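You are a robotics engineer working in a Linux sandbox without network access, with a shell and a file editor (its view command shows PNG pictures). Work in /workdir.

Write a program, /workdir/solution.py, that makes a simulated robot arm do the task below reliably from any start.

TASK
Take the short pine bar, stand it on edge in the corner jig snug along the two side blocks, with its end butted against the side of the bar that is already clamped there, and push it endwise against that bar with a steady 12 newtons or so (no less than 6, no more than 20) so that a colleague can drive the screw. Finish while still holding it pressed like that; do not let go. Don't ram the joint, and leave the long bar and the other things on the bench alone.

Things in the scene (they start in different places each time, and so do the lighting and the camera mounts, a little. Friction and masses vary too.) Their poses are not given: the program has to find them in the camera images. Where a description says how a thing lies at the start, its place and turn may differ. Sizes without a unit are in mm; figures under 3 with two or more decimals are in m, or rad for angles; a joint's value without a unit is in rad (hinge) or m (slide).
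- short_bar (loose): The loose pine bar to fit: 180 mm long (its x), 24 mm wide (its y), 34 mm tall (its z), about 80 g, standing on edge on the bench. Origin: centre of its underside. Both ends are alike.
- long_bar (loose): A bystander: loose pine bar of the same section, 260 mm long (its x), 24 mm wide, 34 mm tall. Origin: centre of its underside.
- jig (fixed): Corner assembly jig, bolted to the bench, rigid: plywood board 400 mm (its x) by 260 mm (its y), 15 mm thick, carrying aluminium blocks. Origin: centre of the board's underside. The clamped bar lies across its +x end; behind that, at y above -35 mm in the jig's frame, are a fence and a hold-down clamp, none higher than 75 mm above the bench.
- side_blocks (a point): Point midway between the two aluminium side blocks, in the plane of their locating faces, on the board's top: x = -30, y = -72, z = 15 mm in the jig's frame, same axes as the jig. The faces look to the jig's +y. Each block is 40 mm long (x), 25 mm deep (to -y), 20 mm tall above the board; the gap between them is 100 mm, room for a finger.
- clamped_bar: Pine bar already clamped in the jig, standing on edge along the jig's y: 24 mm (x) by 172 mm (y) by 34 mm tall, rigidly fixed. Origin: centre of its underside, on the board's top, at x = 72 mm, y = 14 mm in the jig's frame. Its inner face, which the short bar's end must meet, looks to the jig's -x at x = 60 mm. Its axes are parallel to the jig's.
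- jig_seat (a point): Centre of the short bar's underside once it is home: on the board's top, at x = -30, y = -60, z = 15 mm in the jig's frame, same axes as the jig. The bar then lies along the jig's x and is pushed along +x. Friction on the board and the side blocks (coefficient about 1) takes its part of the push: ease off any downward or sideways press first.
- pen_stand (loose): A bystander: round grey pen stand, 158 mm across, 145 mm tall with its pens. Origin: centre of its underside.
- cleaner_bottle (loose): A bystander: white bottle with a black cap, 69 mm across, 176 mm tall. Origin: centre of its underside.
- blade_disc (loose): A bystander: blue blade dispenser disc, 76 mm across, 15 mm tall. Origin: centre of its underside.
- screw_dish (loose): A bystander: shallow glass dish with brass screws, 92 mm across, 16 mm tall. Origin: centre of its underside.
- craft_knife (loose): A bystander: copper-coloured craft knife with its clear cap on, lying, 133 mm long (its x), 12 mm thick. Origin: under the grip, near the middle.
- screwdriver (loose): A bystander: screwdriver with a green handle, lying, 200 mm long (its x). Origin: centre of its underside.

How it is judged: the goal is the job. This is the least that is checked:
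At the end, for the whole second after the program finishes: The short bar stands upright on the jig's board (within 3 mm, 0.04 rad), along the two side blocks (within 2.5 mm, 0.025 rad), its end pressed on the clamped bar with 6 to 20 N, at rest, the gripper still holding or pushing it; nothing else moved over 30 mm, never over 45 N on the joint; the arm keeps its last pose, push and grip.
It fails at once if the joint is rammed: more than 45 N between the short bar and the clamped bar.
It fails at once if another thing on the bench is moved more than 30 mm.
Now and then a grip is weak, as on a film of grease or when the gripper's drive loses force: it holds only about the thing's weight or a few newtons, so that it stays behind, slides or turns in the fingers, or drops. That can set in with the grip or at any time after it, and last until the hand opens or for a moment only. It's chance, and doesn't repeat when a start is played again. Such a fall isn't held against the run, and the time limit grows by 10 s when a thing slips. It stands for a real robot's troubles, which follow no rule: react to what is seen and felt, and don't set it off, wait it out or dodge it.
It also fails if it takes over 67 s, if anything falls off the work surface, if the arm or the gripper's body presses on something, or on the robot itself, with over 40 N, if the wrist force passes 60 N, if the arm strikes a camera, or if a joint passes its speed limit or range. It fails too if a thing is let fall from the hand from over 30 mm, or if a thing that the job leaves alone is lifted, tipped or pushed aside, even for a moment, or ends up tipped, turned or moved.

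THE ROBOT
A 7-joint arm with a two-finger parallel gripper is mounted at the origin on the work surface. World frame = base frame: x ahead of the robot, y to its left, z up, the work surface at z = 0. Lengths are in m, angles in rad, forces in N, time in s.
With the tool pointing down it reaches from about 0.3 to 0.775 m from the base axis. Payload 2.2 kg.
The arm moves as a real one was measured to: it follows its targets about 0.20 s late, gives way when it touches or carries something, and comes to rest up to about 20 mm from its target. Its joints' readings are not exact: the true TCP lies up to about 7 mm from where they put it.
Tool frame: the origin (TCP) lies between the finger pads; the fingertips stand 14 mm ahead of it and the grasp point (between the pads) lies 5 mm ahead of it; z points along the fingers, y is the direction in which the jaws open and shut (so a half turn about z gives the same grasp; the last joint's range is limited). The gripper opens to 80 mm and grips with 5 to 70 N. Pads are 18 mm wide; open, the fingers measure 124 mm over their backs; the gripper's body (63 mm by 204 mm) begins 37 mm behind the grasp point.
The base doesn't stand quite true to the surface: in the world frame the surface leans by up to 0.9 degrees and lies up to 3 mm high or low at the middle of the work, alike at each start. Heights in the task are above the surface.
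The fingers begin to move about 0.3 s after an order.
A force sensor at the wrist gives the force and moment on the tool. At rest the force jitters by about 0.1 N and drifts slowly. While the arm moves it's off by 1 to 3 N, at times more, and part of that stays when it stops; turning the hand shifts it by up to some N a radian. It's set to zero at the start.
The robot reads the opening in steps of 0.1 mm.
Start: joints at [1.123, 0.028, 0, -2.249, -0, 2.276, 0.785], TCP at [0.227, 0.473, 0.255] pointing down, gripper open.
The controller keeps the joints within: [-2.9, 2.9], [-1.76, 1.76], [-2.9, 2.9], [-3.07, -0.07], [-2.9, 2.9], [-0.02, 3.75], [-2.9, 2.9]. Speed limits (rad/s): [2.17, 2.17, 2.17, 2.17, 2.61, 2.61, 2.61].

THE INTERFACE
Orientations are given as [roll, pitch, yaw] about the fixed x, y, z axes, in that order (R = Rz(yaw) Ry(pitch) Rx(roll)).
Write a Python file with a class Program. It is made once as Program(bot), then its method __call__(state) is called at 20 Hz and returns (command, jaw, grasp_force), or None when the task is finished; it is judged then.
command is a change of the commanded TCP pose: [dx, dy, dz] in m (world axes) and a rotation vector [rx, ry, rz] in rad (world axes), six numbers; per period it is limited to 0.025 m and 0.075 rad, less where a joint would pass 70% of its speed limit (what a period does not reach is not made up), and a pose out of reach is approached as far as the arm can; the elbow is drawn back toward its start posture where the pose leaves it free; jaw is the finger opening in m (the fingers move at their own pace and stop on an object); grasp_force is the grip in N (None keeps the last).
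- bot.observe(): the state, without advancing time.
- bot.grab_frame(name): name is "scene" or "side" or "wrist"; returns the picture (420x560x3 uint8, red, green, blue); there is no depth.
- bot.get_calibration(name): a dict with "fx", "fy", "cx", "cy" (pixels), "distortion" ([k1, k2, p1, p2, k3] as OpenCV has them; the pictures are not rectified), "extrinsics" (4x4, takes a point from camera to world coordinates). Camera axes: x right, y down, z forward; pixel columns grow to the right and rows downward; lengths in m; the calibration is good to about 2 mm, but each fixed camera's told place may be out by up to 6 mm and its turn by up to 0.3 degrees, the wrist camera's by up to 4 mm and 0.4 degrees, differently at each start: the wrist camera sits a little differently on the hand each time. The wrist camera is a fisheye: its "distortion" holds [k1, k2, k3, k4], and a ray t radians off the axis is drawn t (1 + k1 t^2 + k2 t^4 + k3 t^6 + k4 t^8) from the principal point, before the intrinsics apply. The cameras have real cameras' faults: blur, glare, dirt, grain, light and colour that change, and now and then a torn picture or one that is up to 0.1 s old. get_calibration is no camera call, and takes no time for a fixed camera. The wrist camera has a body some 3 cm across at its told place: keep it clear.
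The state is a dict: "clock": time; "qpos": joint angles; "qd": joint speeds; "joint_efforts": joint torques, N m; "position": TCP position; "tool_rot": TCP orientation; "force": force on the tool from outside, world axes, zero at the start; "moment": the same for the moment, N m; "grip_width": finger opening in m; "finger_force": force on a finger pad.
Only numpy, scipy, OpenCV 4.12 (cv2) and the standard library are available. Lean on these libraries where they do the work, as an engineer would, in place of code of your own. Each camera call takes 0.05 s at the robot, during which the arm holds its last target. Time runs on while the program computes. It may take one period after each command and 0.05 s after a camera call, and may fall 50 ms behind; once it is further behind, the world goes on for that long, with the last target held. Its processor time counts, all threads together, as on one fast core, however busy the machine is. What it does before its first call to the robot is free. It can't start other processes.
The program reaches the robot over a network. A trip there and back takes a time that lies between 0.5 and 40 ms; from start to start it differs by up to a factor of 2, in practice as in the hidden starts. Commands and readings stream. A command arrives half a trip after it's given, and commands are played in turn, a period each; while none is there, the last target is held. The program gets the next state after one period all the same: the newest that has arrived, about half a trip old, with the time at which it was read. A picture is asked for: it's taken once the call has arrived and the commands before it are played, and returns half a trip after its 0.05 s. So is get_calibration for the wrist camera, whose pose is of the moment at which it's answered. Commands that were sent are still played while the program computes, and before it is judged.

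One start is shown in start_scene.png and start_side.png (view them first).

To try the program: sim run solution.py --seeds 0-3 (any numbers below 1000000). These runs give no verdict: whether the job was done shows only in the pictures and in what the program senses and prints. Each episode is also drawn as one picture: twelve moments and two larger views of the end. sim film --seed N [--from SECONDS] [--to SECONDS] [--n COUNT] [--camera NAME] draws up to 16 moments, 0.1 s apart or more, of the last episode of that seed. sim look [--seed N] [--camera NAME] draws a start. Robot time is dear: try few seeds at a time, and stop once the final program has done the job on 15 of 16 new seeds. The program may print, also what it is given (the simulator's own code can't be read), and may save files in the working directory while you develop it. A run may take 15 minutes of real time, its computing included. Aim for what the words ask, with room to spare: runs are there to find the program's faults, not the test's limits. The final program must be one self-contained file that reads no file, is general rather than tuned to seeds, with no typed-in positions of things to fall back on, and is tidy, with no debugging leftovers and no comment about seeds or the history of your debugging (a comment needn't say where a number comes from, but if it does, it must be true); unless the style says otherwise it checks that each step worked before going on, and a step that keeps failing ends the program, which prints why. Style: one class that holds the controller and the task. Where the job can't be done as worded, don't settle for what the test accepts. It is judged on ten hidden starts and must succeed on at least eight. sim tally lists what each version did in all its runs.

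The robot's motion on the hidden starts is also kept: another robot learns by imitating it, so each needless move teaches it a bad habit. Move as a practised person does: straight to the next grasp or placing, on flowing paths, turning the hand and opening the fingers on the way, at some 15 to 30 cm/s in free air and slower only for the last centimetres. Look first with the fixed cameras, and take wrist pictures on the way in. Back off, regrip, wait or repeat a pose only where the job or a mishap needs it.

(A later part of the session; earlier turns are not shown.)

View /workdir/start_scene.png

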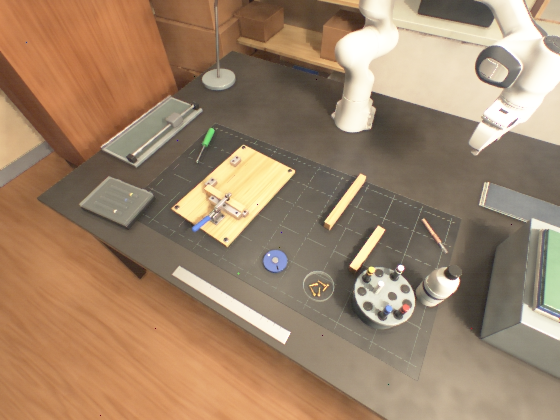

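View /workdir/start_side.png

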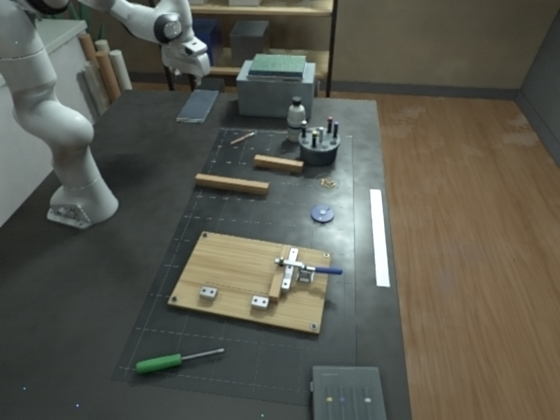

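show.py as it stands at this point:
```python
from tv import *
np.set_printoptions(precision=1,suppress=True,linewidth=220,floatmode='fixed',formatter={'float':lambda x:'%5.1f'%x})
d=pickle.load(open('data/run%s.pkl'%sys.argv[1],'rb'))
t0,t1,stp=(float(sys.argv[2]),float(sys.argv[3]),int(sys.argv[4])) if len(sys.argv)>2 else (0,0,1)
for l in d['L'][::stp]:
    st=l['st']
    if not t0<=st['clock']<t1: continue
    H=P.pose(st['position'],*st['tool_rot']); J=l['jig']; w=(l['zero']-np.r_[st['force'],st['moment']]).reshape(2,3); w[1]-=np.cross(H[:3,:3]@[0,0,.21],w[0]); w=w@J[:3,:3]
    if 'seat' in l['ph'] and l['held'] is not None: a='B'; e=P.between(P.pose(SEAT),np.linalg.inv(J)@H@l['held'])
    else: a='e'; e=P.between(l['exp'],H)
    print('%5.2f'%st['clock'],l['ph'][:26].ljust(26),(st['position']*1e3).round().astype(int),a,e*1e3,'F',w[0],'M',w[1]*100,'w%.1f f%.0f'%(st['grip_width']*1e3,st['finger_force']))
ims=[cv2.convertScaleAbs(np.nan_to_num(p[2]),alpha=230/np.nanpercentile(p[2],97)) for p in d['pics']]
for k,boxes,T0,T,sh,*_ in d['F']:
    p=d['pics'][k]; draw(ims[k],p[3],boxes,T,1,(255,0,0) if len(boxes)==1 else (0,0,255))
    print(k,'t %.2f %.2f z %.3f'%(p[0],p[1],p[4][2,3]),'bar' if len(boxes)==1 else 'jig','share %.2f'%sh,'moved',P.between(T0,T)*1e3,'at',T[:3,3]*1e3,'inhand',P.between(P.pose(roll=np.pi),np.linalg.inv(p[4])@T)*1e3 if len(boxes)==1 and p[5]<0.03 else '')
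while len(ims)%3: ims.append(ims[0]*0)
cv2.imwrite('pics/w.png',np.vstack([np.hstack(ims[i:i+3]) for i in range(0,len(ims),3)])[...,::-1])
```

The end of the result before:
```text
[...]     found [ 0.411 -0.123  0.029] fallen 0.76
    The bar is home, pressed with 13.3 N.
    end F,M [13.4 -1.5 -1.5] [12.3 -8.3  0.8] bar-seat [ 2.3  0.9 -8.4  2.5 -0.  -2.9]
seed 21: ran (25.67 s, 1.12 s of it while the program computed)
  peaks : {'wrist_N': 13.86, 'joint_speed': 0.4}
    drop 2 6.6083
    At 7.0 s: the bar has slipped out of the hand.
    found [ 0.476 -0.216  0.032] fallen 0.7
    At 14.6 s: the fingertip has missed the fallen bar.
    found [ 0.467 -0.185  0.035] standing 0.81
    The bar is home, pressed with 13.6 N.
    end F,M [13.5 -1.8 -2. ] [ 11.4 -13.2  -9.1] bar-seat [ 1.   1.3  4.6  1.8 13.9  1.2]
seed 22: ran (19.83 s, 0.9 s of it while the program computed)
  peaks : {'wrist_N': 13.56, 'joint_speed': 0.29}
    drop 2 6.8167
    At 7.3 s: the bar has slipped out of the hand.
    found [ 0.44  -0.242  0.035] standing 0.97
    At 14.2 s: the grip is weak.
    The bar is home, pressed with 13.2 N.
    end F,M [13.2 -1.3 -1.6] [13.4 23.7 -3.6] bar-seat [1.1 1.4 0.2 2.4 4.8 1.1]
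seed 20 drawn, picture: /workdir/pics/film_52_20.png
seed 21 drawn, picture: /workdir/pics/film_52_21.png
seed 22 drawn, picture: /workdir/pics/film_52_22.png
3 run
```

```bash
cd /workdir && cat > ends.py <<'P'
import cv2,sys,glob,numpy as np,os
ims=[]
for s in sys.argv[1:]:
    f=max(glob.glob('pics/film_*_%s.png'%s),key=os.path.getmtime); im=cv2.imread(f)[675:]
    im=np.hstack([im[:,100:500],im[:,650:1150]]).copy(); cv2.putText(im,s,(5,440),0,1,(0,0,255),2); ims.append(im)
if len(ims)%2: ims.append(ims[0]*0)
cv2.imwrite('pics/e.png',np.vstack([np.hstack(ims[i:i+2]) for i in range(0,len(ims),2)]))
P
python3 ends.py 18 20 21 22; python3 show.py 21 9 16 4 | grep -v ' t '; python3 show.py 20 8 23 4
```

View /workdir/pics/e.png

View /workdir/pics/w.png

```text
 9.06 pick:166/follow:582        [ 474 -193  217] e [ -2.9   5.5   3.1   3.8   1.1  -4.3] F [  0.1   0.4  -1.2] M [ -6.7   2.7  -0.0] w50.0 f0
 9.26 pick:166/follow:582        [ 473 -201  208] e [ -5.2   4.7  12.9  -0.8  -2.0 -20.4] F [  0.7  -0.7  -2.3] M [ 17.3  13.5   0.2] w50.0 f0
 9.46 pick:166/follow:582        [ 475 -213  178] e [ -5.7  -0.2  16.4  -3.5  -5.8 -24.6] F [ -1.0   1.0  -1.4] M [-16.0 -21.3  -1.8] w50.0 f0
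 9.71 pick:166/follow:582        [ 476 -214  126] e [ -3.4   0.4   3.9  -5.1   2.1  -2.2] F [ -1.8  -0.4   0.1] M [  8.7 -36.0  -2.1] w50.0 f0
 9.97 pick:166/follow:582        [ 473 -213   96] e [ -1.0   0.4   0.8  -6.6   7.0  -2.6] F [ -1.2   1.1   0.2] M [-21.7 -24.1   0.0] w50.0 f0
10.17 pick:166/follow:582        [ 470 -212   81] e [ -1.6   0.9   3.8  -4.6   2.6   0.4] F [ -0.2   1.6  -1.1] M [-34.3  -6.7  -0.6] w50.0 f0
10.37 pick:166/follow:582        [ 468 -211   64] e [ -3.1   1.0   2.8  -3.4   3.6   1.0] F [  0.2  -0.2  -1.1] M [  2.9   2.7  -0.8] w50.0 f0
10.57 pick:166/follow:582        [ 468 -211   51] e [ -2.7   0.9   1.3  -2.4   4.5   1.9] F [ -0.3   0.1  -0.0] M [ -1.9  -5.3  -0.3] w50.0 f0
10.77 pick:167/close:257/wait:58 [ 469 -211   42] e [ -1.4   0.5  -0.8  -1.0   3.5   1.8] F [  0.1   0.4  -1.1] M [ -8.4   2.5  -1.1] w50.0 f0
10.97 pick:167/close:257/wait:58 [ 471 -212   39] e [ -0.0   0.1  -1.3   1.4   2.2   0.7] F [  0.2   0.5  -0.6] M [-11.2   5.5  -1.0] w50.0 f0
11.17 pick:167/close:257/wait:58 [ 472 -212   40] e [  1.0  -0.2  -0.2   3.2  -0.6  -0.6] F [  0.0   0.5  -0.8] M [-10.0   1.0  -1.6] w39.2 f0
11.37 pick:169/stand_up:343/rele [ 472 -212   40] e [  1.1  -0.2  -0.0   4.3  -1.5  -1.3] F [  0.1   0.0  -1.3] M [  0.1  -3.3   0.1] w33.6 f50
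11.57 pick:169/stand_up:343/rele [ 472 -212   40] e [  1.5  -0.3   0.2   3.5  -3.4  -1.1] F [ -0.0   0.0  -0.2] M [ -0.4  -1.4   0.3] w33.6 f50
11.77 pick:169/stand_up:345/foll [ 472 -212   40] e [  1.9  -0.4  -1.0   0.8  -4.2   3.9] F [  0.0   0.3  -0.8] M [ -6.6  -2.4  -0.6] w48.0 f0
11.97 pick:169/stand_up:345/foll [ 473 -212   42] e [  2.4  -0.3  -5.0  -4.4  -4.7   4.5] F [  0.3   0.4  -1.2] M [ -9.1   4.0  -2.4] w49.9 f0
12.17 pick:169/stand_up:345/foll [ 474 -212   51] e [  3.6  -1.1  -4.5  -5.9  -5.4   2.2] F [  0.3   0.2  -0.4] M [ -5.2   6.2  -0.5] w50.0 f0
12.37 pick:169/stand_up:345/foll [ 473 -210   62] e [  3.6  -5.1   1.2  -6.4  -6.7   0.2] F [ -0.3   0.8  -1.0] M [-12.1  -0.5   0.0] w50.0 f0
12.57 pick:169/stand_up:345/foll [ 469 -201   64] e [  0.5  -3.5   3.0  -1.1  -3.9  -1.5] F [ -0.5   0.1  -1.1] M [  1.2 -13.1  -0.1] w50.0 f0
12.77 pick:169/stand_up:346/wait [ 466 -192   61] e [ -1.9   1.8   0.4   4.2   0.9  -1.2] F [ -0.1  -0.6  -1.1] M [  9.3  -5.8  -0.3] w50.0 f0
12.97 pick:169/stand_up:346/wait [ 465 -191   61] e [ -2.1   1.9   0.1   3.3   2.4  -0.4] F [  0.3   0.3  -0.8] M [-10.1   6.5  -0.9] w50.0 f0
13.17 pick:169/stand_up:346/wait [ 466 -191   61] e [ -1.8   1.5   0.3   1.4   2.6   0.4] F [  0.3   0.1  -0.8] M [ -6.1   4.1  -0.8] w50.0 f0
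13.37 pick:169/stand_up:351      [ 467 -191   61] e [ -0.7   1.1   0.7  -0.0   1.5   1.9] F [ -0.3  -0.3   0.3] M [  6.0  -6.9   0.3] w50.0 f0
13.57 pick:169/stand_up:351      [ 467 -191   61] e [ -0.3   0.8   0.3  -0.2   1.6   2.3] F [ -0.5  -0.1  -0.7] M [ -3.1 -11.4   0.3] w50.0 f0
13.77 pick:169/stand_up:351      [ 467 -192   58] e [ -0.6   0.4  -2.3   2.0   4.0   0.8] F [ -0.5  -0.2  -0.4] M [  0.5 -11.0   0.4] w50.0 f0
13.97 pick:169/stand_up:351      [ 467 -192   54] e [ -0.7  -0.0  -6.1   5.1   4.3  -1.5] F [ -0.7  -0.5  -1.0] M [  8.0 -15.7   0.9] w50.0 f0
14.17 pick:169/stand_up:351      [ 467 -193   51] e [ -0.7  -0.5  -9.8   5.6   3.3  -2.8] F [ -1.1  -0.5  -0.9] M [  7.7 -26.5   1.8] w50.0 f0
14.37 pick:169/stand_up:351      [ 467 -193   47] e [ -0.5  -0.7 -13.3   3.2   3.2  -1.5] F [ -0.3  -0.3  -0.3] M [  3.3  -8.1   0.2] w50.0 f0
14.57 find_again:321/follow:582  [ 467 -193   44] e [ -0.3  -0.8 -16.9   0.2   1.5  -1.9] F [ -0.3  -0.2  -1.0] M [  0.1  -7.8  -0.2] w50.0 f0
14.77 find_again:321/follow:582  [ 467 -193   43] e [ -0.1  -0.8 -23.8  -1.4   0.5  -0.4] F [  0.3   0.2   0.3] M [ -3.9   1.5  -0.5] w50.0 f0
14.97 find_again:321/follow:582  [ 471 -194   55] e [  3.1  -1.5 -33.7  -6.8  -2.6   4.1] F [ -0.6  -0.5   0.7] M [  9.9 -14.6  -1.1] w50.0 f0
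15.17 find_again:321/follow:582  [ 475 -194   92] e [  7.7  -2.2 -38.2  -7.7  -1.3   5.3] F [  1.1  -0.2   0.8] M [  8.4  24.9   1.1] w50.0 f0
15.37 find_again:321/follow:582  [ 476 -195  149] e [  8.7  -3.1 -26.0  -6.3  -4.4   0.2] F [ -0.4   0.7   0.5] M [ -8.7  -6.7  -1.0] w50.0 f0
15.57 find_again:321/follow:582  [ 473 -194  195] e [  5.3  -2.3  -9.2  -5.2 -11.4  -3.4] F [ -0.4   0.4  -0.6] M [ -0.8 -11.2  -0.7] w50.0 f0
15.77 find_again:322/wait:589    [ 470 -193  212] e [  2.6  -1.0  -3.6  -4.1 -12.6  -3.7] F [ -0.8  -0.4  -1.4] M [ 16.0 -19.7  -0.1] w50.0 f0
 9.53 pick:166/follow:582        [ 411 -138  217] e [  0.5   4.6   2.4   5.1   0.9  -4.1] F [ -1.1   1.7  -0.3] M [-32.7 -21.2  -1.4] w50.0 f0
 9.73 pick:166/follow:582        [ 406 -144  207] e [  3.3   4.6   9.8   3.3  -3.4  -8.6] F [ -0.6   1.3  -1.3] M [-25.6 -10.7  -0.2] w50.0 f0
 9.93 pick:166/follow:582        [ 394 -152  179] e [ -1.6   0.5  14.2   1.3  -8.1 -11.0] F [ -0.7   1.4   0.3] M [-24.5 -17.3  -0.5] w50.0 f0
10.13 pick:166/follow:582        [ 387 -154  141] e [ -6.0   0.8  17.5  -1.2  -6.5   0.4] F [  0.3   1.3   1.1] M [-24.9   0.7  -0.7] w50.0 f0
10.43 pick:166/follow:582        [ 389 -149  102] e [ -6.9   3.7   1.5  -5.9   5.1  19.9] F [ -0.3   1.3  -0.3] M [-28.6  -7.4  -0.8] w50.0 f0
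10.63 pick:166/follow:582        [ 397 -146   91] e [ -2.1   4.9   4.8  -6.7   2.8  13.7] F [  0.1   0.8   0.1] M [-18.3   5.4  -0.2] w50.0 f0
10.83 pick:166/follow:582        [ 399 -147   77] e [ -1.1   2.9   5.2  -5.5   1.4   6.3] F [ -0.6   1.1   0.0] M [-24.2 -12.3   0.0] w50.0 f0
11.03 pick:166/follow:582        [ 399 -150   67] e [ -0.6   0.4   5.9  -4.5  -1.1   0.9] F [ -0.1   2.0  -3.0] M [-50.7 -18.9  -6.6] w50.0 f1
11.23 find_again:321/follow:582  [ 401 -150   66] e [  0.4  -0.3  10.5  -1.8  -7.5   0.8] F [  3.6   0.4 -13.5] M [-79.1 -11.9 -12.7] w50.0 f7
11.43 find_again:321/follow:582  [ 401 -151   67] e [  0.5  -0.4  -0.3  -2.4  -7.8   0.4] F [  1.5   1.5  -5.3] M [-55.6 -11.4  -6.6] w50.0 f3
11.63 find_again:321/follow:582  [ 400 -149   73] e [ -0.1   0.7 -26.6  -2.1   3.0   0.1] F [ -0.5   1.5   1.7] M [-30.4 -13.7  -0.3] w50.0 f0
11.83 find_again:321/follow:582  [ 405 -149  112] e [  4.5   1.0 -33.9  -0.5  10.8   1.2] F [ -0.6  -0.8   2.1] M [ 19.7 -11.7  -1.9] w50.0 f0
12.03 find_again:321/follow:582  [ 408 -148  170] e [  7.6   2.0 -17.1   3.3   0.9   1.4] F [ -1.1   2.2  -1.9] M [-41.5 -20.5  -0.8] w50.0 f0
12.23 find_again:322/wait:589    [ 404 -149  208] e [  4.0   1.5  -2.0   5.9  -9.6  -1.0] F [ -0.4   1.6  -0.7] M [-28.9  -9.8  -1.1] w50.0 f0
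12.43 find_again:322/wait:589    [ 401 -150  217] e [  1.1   0.1  -0.2   6.0 -10.3  -4.6] F [ -0.1   1.2  -0.2] M [-20.4  -5.1  -0.1] w50.0 f0
13.55 pick:166/follow:582        [ 400 -150  216] e [ -1.5  -2.2   0.4   4.7  -3.4  -2.2] F [ -0.1   1.4  -0.2] M [-21.7  -2.9   0.4] w50.0 f0
13.75 pick:166/follow:582        [ 403 -143  209] e [ -3.3  -3.5   5.5   3.5   1.5   0.5] F [ -0.3   1.9  -0.8] M [-33.1  -8.3  -0.1] w50.0 f0
13.95 pick:166/follow:582        [ 409 -131  186] e [ -3.1  -0.8  11.8   0.3  -1.9  -0.1] F [ -0.3   0.4  -0.1] M [ -8.6  -6.2  -0.0] w50.0 f0
14.15 pick:166/follow:582        [ 412 -123  147] e [ -3.0   2.1   8.1   0.9  -1.3  -1.8] F [ -0.0   0.9   1.3] M [-20.6   0.8  -1.3] w50.0 f0
14.46 pick:166/follow:582        [ 410 -122   98] e [ -6.9   0.6  -1.7  -1.6   8.7  -1.3] F [ -1.1   1.5  -0.6] M [-30.9 -21.7  -1.4] w50.0 f0
14.66 pick:166/follow:582        [ 413 -122   84] e [ -4.3  -0.3   2.3  -1.7   7.5  -1.8] F [ -0.9   1.5  -0.5] M [-30.9 -14.4  -0.5] w50.0 f0
14.86 pick:166/follow:582        [ 415 -122   68] e [ -1.9  -0.5   2.8  -2.0   5.6  -2.2] F [  0.2   1.3  -0.4] M [-29.0   6.9   0.2] w50.0 f0
15.06 pick:166/follow:582        [ 416 -122   52] e [ -1.4  -0.6   0.3  -1.9   6.8  -2.8] F [ -1.3   1.5  -0.2] M [-32.3 -25.6   0.0] w50.0 f0
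15.26 pick:166/follow:582        [ 417 -122   41] e [ -0.7  -0.8  -2.1  -2.1   6.7  -2.6] F [ -1.1   1.8   1.1] M [-37.1 -22.8  -0.1] w50.0 f0
15.46 pick:167/close:257/wait:58 [ 418 -122   36] e [  0.1  -0.8  -3.4  -2.2   5.6  -1.6] F [ -0.4   1.3   0.2] M [-27.5  -7.4   0.3] w50.0 f0
15.66 pick:167/close:257/wait:58 [ 418 -122   36] e [  0.6  -0.4  -2.0  -2.3   3.8  -0.6] F [ -0.6   1.4   0.4] M [-30.6 -11.9   0.1] w47.9 f0
15.86 pick:167/close:257/wait:58 [ 419 -122   38] e [  1.6  -0.3  -0.4  -2.8   0.7   0.0] F [ -0.6   1.1  -0.0] M [-24.0 -12.8  -0.2] w29.4 f0
16.06 carry:186                  [ 419 -122   38] e [  1.4  -0.5  -1.7  -2.0  -0.0  -1.4] F [  0.2  -0.3   0.9] M [  7.2   5.4   0.6] w23.7 f50
16.26 carry:186                  [ 419 -122   41] e [  1.8  -1.0 -11.8  -1.6  -2.0  -2.9] F [ -0.2  -0.1   0.9] M [  2.5  -4.2  -0.9] w23.7 f50
16.46 carry:186                  [ 422 -123   61] e [  4.4  -0.9 -21.7  -1.4   3.8  -2.9] F [  1.1  -0.2   0.5] M [  2.4  23.7   0.8] w23.7 f50
16.66 carry:186                  [ 426 -126  101] e [  7.9   1.4  -8.4  -5.1   1.6  -2.4] F [ -1.0  -1.6  -1.5] M [ 30.5 -18.4  -0.2] w23.7 f50
16.86 carry:186                  [ 426 -136  127] e [  7.2   1.0  10.9 -10.2  -9.7  -1.6] F [  0.1   1.5  -1.2] M [-25.5  13.1  -0.5] w23.7 f50
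17.06 carry:186                  [ 421 -146  118] e [  1.4  -2.4  13.8  -5.2  -2.2  -3.0] F [  0.2   0.5  -0.2] M [ -4.5   1.7   0.2] w23.7 f50
17.31 carry:186                  [ 417 -148   89] e [ -3.0  -2.3   4.2  -1.7   4.7  -2.5] F [ -0.0   0.5   1.0] M [-13.1  -1.1   0.4] w23.7 f50
17.51 carry:186                  [ 415 -147   74] e [ -5.0  -2.1   1.3  -1.3   5.9  -0.8] F [  0.3   0.3   0.1] M [ -6.8   7.5   0.8] w23.7 f50
17.71 carry:186                  [ 415 -145   63] e [ -4.8  -0.6   1.1  -1.5   4.1   2.6] F [  0.5  -0.6   0.2] M [ 13.2   9.3   1.3] w23.7 f50
17.91 seat:212/set_down:227/feel [ 417 -143   54] B [-10.2   7.4   7.7  -1.3   3.1   3.9] F [  0.1  -0.1   0.9] M [  1.9   1.6  -0.5] w23.7 f50
18.11 seat:212/set_down:227/feel [ 419 -144   49] B [ -8.3   7.2   2.4  -1.7   1.8   2.7] F [  0.6   0.0  -0.0] M [ -0.1  12.3  -0.7] w23.7 f50
18.31 seat:212/set_down:227/feel [ 420 -144   44] B [ -6.9   7.2  -2.3  -2.0  -0.4   2.8] F [  0.2   0.3  -0.1] M [ -6.9   4.0  -0.0] w23.7 f50
18.51 seat:212/set_down:227/feel [ 420 -143   39] B [ -6.4   8.0  -7.4  -1.3  -2.1   2.5] F [  0.7   0.0  -0.1] M [ -1.4  13.5  -0.4] w23.7 f50
18.71 seat:212/set_down:227/feel [ 421 -143   38] B [ -6.0   7.9  -8.7  -1.3  -2.7   1.7] F [  1.8  -0.3  -6.2] M [ 12.0 -42.1   0.3] w23.7 f50
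18.91 seat:215/feel:244          [ 421 -143   38] B [ -5.9   7.8  -8.6   0.3   2.9   1.6] F [  0.9  -1.0  -2.5] M [ 17.2 -21.6   1.1] w23.7 f50
19.11 seat:215/feel:244          [ 422 -146   39] B [ -5.2   4.7  -7.9  -0.3   1.4  -3.0] F [  0.4  -0.4  -0.5] M [  4.9   4.9   0.1] w23.7 f50
19.31 seat:215/feel:244          [ 421 -150   39] B [ -6.2   0.8  -8.0   0.2   0.6  -3.6] F [ -0.1  -3.3  -1.3] M [ 10.3  -4.2   2.8] w23.7 f50
19.51 seat:216/feel:244          [ 421 -150   38] B [ -6.1   0.7  -8.7   0.7   1.4  -3.6] F [  1.7  -5.5  -5.1] M [ 17.2 -23.4   3.8] w23.7 f50
19.71 seat:216/feel:244          [ 422 -150   39] B [ -4.8   0.8  -8.2   0.9   2.4  -4.2] F [  0.9  -2.5   0.1] M [  9.7  -5.2  -4.9] w23.7 f50
19.91 seat:216/feel:244          [ 427 -150   39] B [  0.5   0.8  -7.6  -1.2  -3.4  -2.9] F [  1.2  -2.2  -1.4] M [  3.3   1.0   9.7] w23.7 f50
20.11 seat:216/feel:244          [ 429 -150   38] B [  1.9   0.9  -8.5   0.8   4.0  -3.5] F [  5.2  -2.1  -3.6] M [ 11.9  -2.6   0.8] w23.7 f50
20.31 seat:216/feel:244          [ 429 -150   38] B [  1.9   0.8  -8.6   2.2   8.8  -3.4] F [  7.7  -2.3  -4.0] M [ 16.7  11.5   1.7] w23.7 f50
20.51 seat:216/feel:244          [ 429 -150   38] B [  2.1   0.8  -8.5   2.1   8.5  -3.4] F [ 10.0  -2.1  -4.7] M [ 12.6   9.4   0.6] w23.7 f50
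20.71 seat:216/feel:244          [ 429 -150   38] B [  2.1   0.9  -8.5   2.1   8.4  -3.2] F [ 12.1  -1.8  -4.6] M [ 12.4  12.1  -0.5] w23.7 f50
20.91 seat:216/feel:244          [ 429 -150   38] B [  2.2   0.8  -8.4   2.0   8.1  -3.3] F [ 12.7  -0.9  -1.9] M [  9.9  12.2  -0.4] w23.7 f50
21.11 seat:216/feel:244          [ 429 -150   38] B [  2.3   0.8  -8.4   2.2   7.3  -2.8] F [ 14.6  -1.7  -3.9] M [ 14.8   3.5   3.8] w23.7 f50
21.31 seat:216/feel:244          [ 429 -150   39] B [  2.3   0.9  -8.4   2.1  -1.0  -2.8] F [ 11.7  -1.0  -1.1] M [ 11.5 -19.1   4.7] w23.7 f50
21.51 seat:216/feel:244          [ 429 -150   39] B [  2.3   0.9  -8.4   2.2  -0.9  -2.8] F [ 12.7  -1.4  -0.8] M [ 15.8 -21.5   4.1] w23.7 f50
21.71 seat:216/feel:244          [ 429 -150   39] B [  2.3   0.9  -8.4   2.4  -0.1  -2.8] F [ 13.1  -1.6  -1.0] M [ 13.8 -19.0   3.2] w23.7 f50
0 t 2.69 2.74 z 0.125 bar share 1.00 moved [  5.6   2.1   3.5  -0.1  -0.3 -11.9] at [490.8 162.5  24.5] inhand 
1 t 2.84 2.89 z 0.100 bar share 1.00 moved [ -0.3   0.9  -0.6   0.0   0.1   2.9] at [490.5 163.4  23.9] inhand 
2 t 4.74 4.80 z 0.035 bar share 1.00 moved [  0.7   1.8  -0.8   0.0   0.0   0.0] at [493.6 166.9  29.6] inhand [ -4.3   1.0   5.5   0.0  -3.7  -0.0]
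3 t 6.50 6.55 z 0.149 jig share 0.63 moved [  2.5  -4.1   1.5   0.0   0.1   3.4] at [419.1 -155.6  38.9] inhand 
3 t 6.50 6.55 z 0.149 jig share 0.63 moved [  0.0   0.1  -0.0  -0.0  -0.0  -0.4] at [419.1 -155.5  38.9] inhand 
3 t 6.50 6.55 z 0.149 jig share 0.63 moved [ -0.0  -0.1  -0.3   2.1  -1.5  -0.5] at [419.1 -155.6  38.6] inhand 
4 t 7.70 8.07 z 0.218 jig share 0.91 moved [  2.3  -0.0  -1.6  -0.1  -0.4 -23.7] at [421.4 -155.6  37.1] inhand 
4 t 7.70 8.07 z 0.218 jig share 0.91 moved [  0.0  -0.0  -0.0  -0.0  -0.0  -0.4] at [421.4 -155.6  37.1] inhand 
4 t 7.70 8.07 z 0.218 jig share 0.95 moved [ -0.1  -0.1  -0.0   3.4  -5.1   0.6] at [421.3 -155.7  37.0] inhand 
4 t 7.70 8.07 z 0.218 bar share 0.61 moved [ -0.5   0.6   0.5  -0.1  -0.2  -8.5] at [409.4 -126.8  37.0] inhand 
4 t 7.70 8.07 z 0.218 bar share 0.63 moved [ -0.2   0.2  -2.4  -0.5  52.5  -2.9] at [409.2 -126.6  34.5] inhand 
4 t 7.70 8.07 z 0.218 bar share 0.59 moved [ -0.4   0.6   0.5  -0.1  -0.2  -8.5] at [409.4 -126.7  37.2] inhand 
4 t 7.70 8.07 z 0.218 bar share 0.61 moved [ -0.2   0.0  -2.8  -0.5  53.8  -2.7] at [409.2 -126.7  34.4] inhand 
4 t 7.70 8.07 z 0.218 bar share 0.62 moved [ -2.0  -1.0   0.2  -0.0  -0.0  -1.9] at [370.8 -157.5  37.2] inhand 
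4 t 7.70 8.07 z 0.218 bar share 0.62 moved [ -0.3  -0.8   3.7   4.1 -53.9   6.0] at [370.6 -158.3  40.9] inhand 
5 t 10.13 10.18 z 0.141 bar share 0.69 moved [  8.4   7.2   2.7  -0.4  -1.4 -66.2] at [379.2 -150.3  39.9] inhand 
6 t 10.28 10.33 z 0.117 bar share 0.76 moved [  1.0  -0.1   5.6  -0.0  -0.0  -0.0] at [380.2 -150.4  45.5] inhand 
7 t 12.48 12.86 z 0.217 jig share 0.91 moved [ -0.9   0.3  -0.7  -0.0   0.0   1.4] at [420.3 -155.4  36.3] inhand 
7 t 12.48 12.86 z 0.217 jig share 0.93 moved [ -0.0   0.0  -0.0  -0.0   0.0   0.0] at [420.3 -155.4  36.3] inhand 
7 t 12.48 12.86 z 0.217 jig share 0.93 moved [ -0.1   0.1   0.3  -1.7  -2.9   0.2] at [420.2 -155.3  36.6] inhand 
7 t 12.48 12.86 z 0.217 bar share 0.76 moved [ -0.8   0.3  -2.0   0.0   0.0   1.1] at [410.9 -123.2  28.9] inhand 
8 t 14.20 14.25 z 0.137 bar share 0.92 moved [  1.3   1.3   0.4   0.0   0.0   1.0] at [412.1 -121.9  29.3] inhand 
9 t 14.35 14.41 z 0.110 bar share 0.89 moved [  0.3   0.3  -1.4   0.0   0.0   0.9] at [412.4 -121.5  27.9] inhand 
10 t 17.16 17.21 z 0.107 jig share 1.00 moved [ -0.2   3.2   0.2   0.0  -0.0  -0.2] at [420.1 -152.1  36.8] inhand 
10 t 17.16 17.21 z 0.107 jig share 1.00 moved [  0.0   0.0  -0.0   0.0  -0.0  -0.1] at [420.1 -152.1  36.8] inhand
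```

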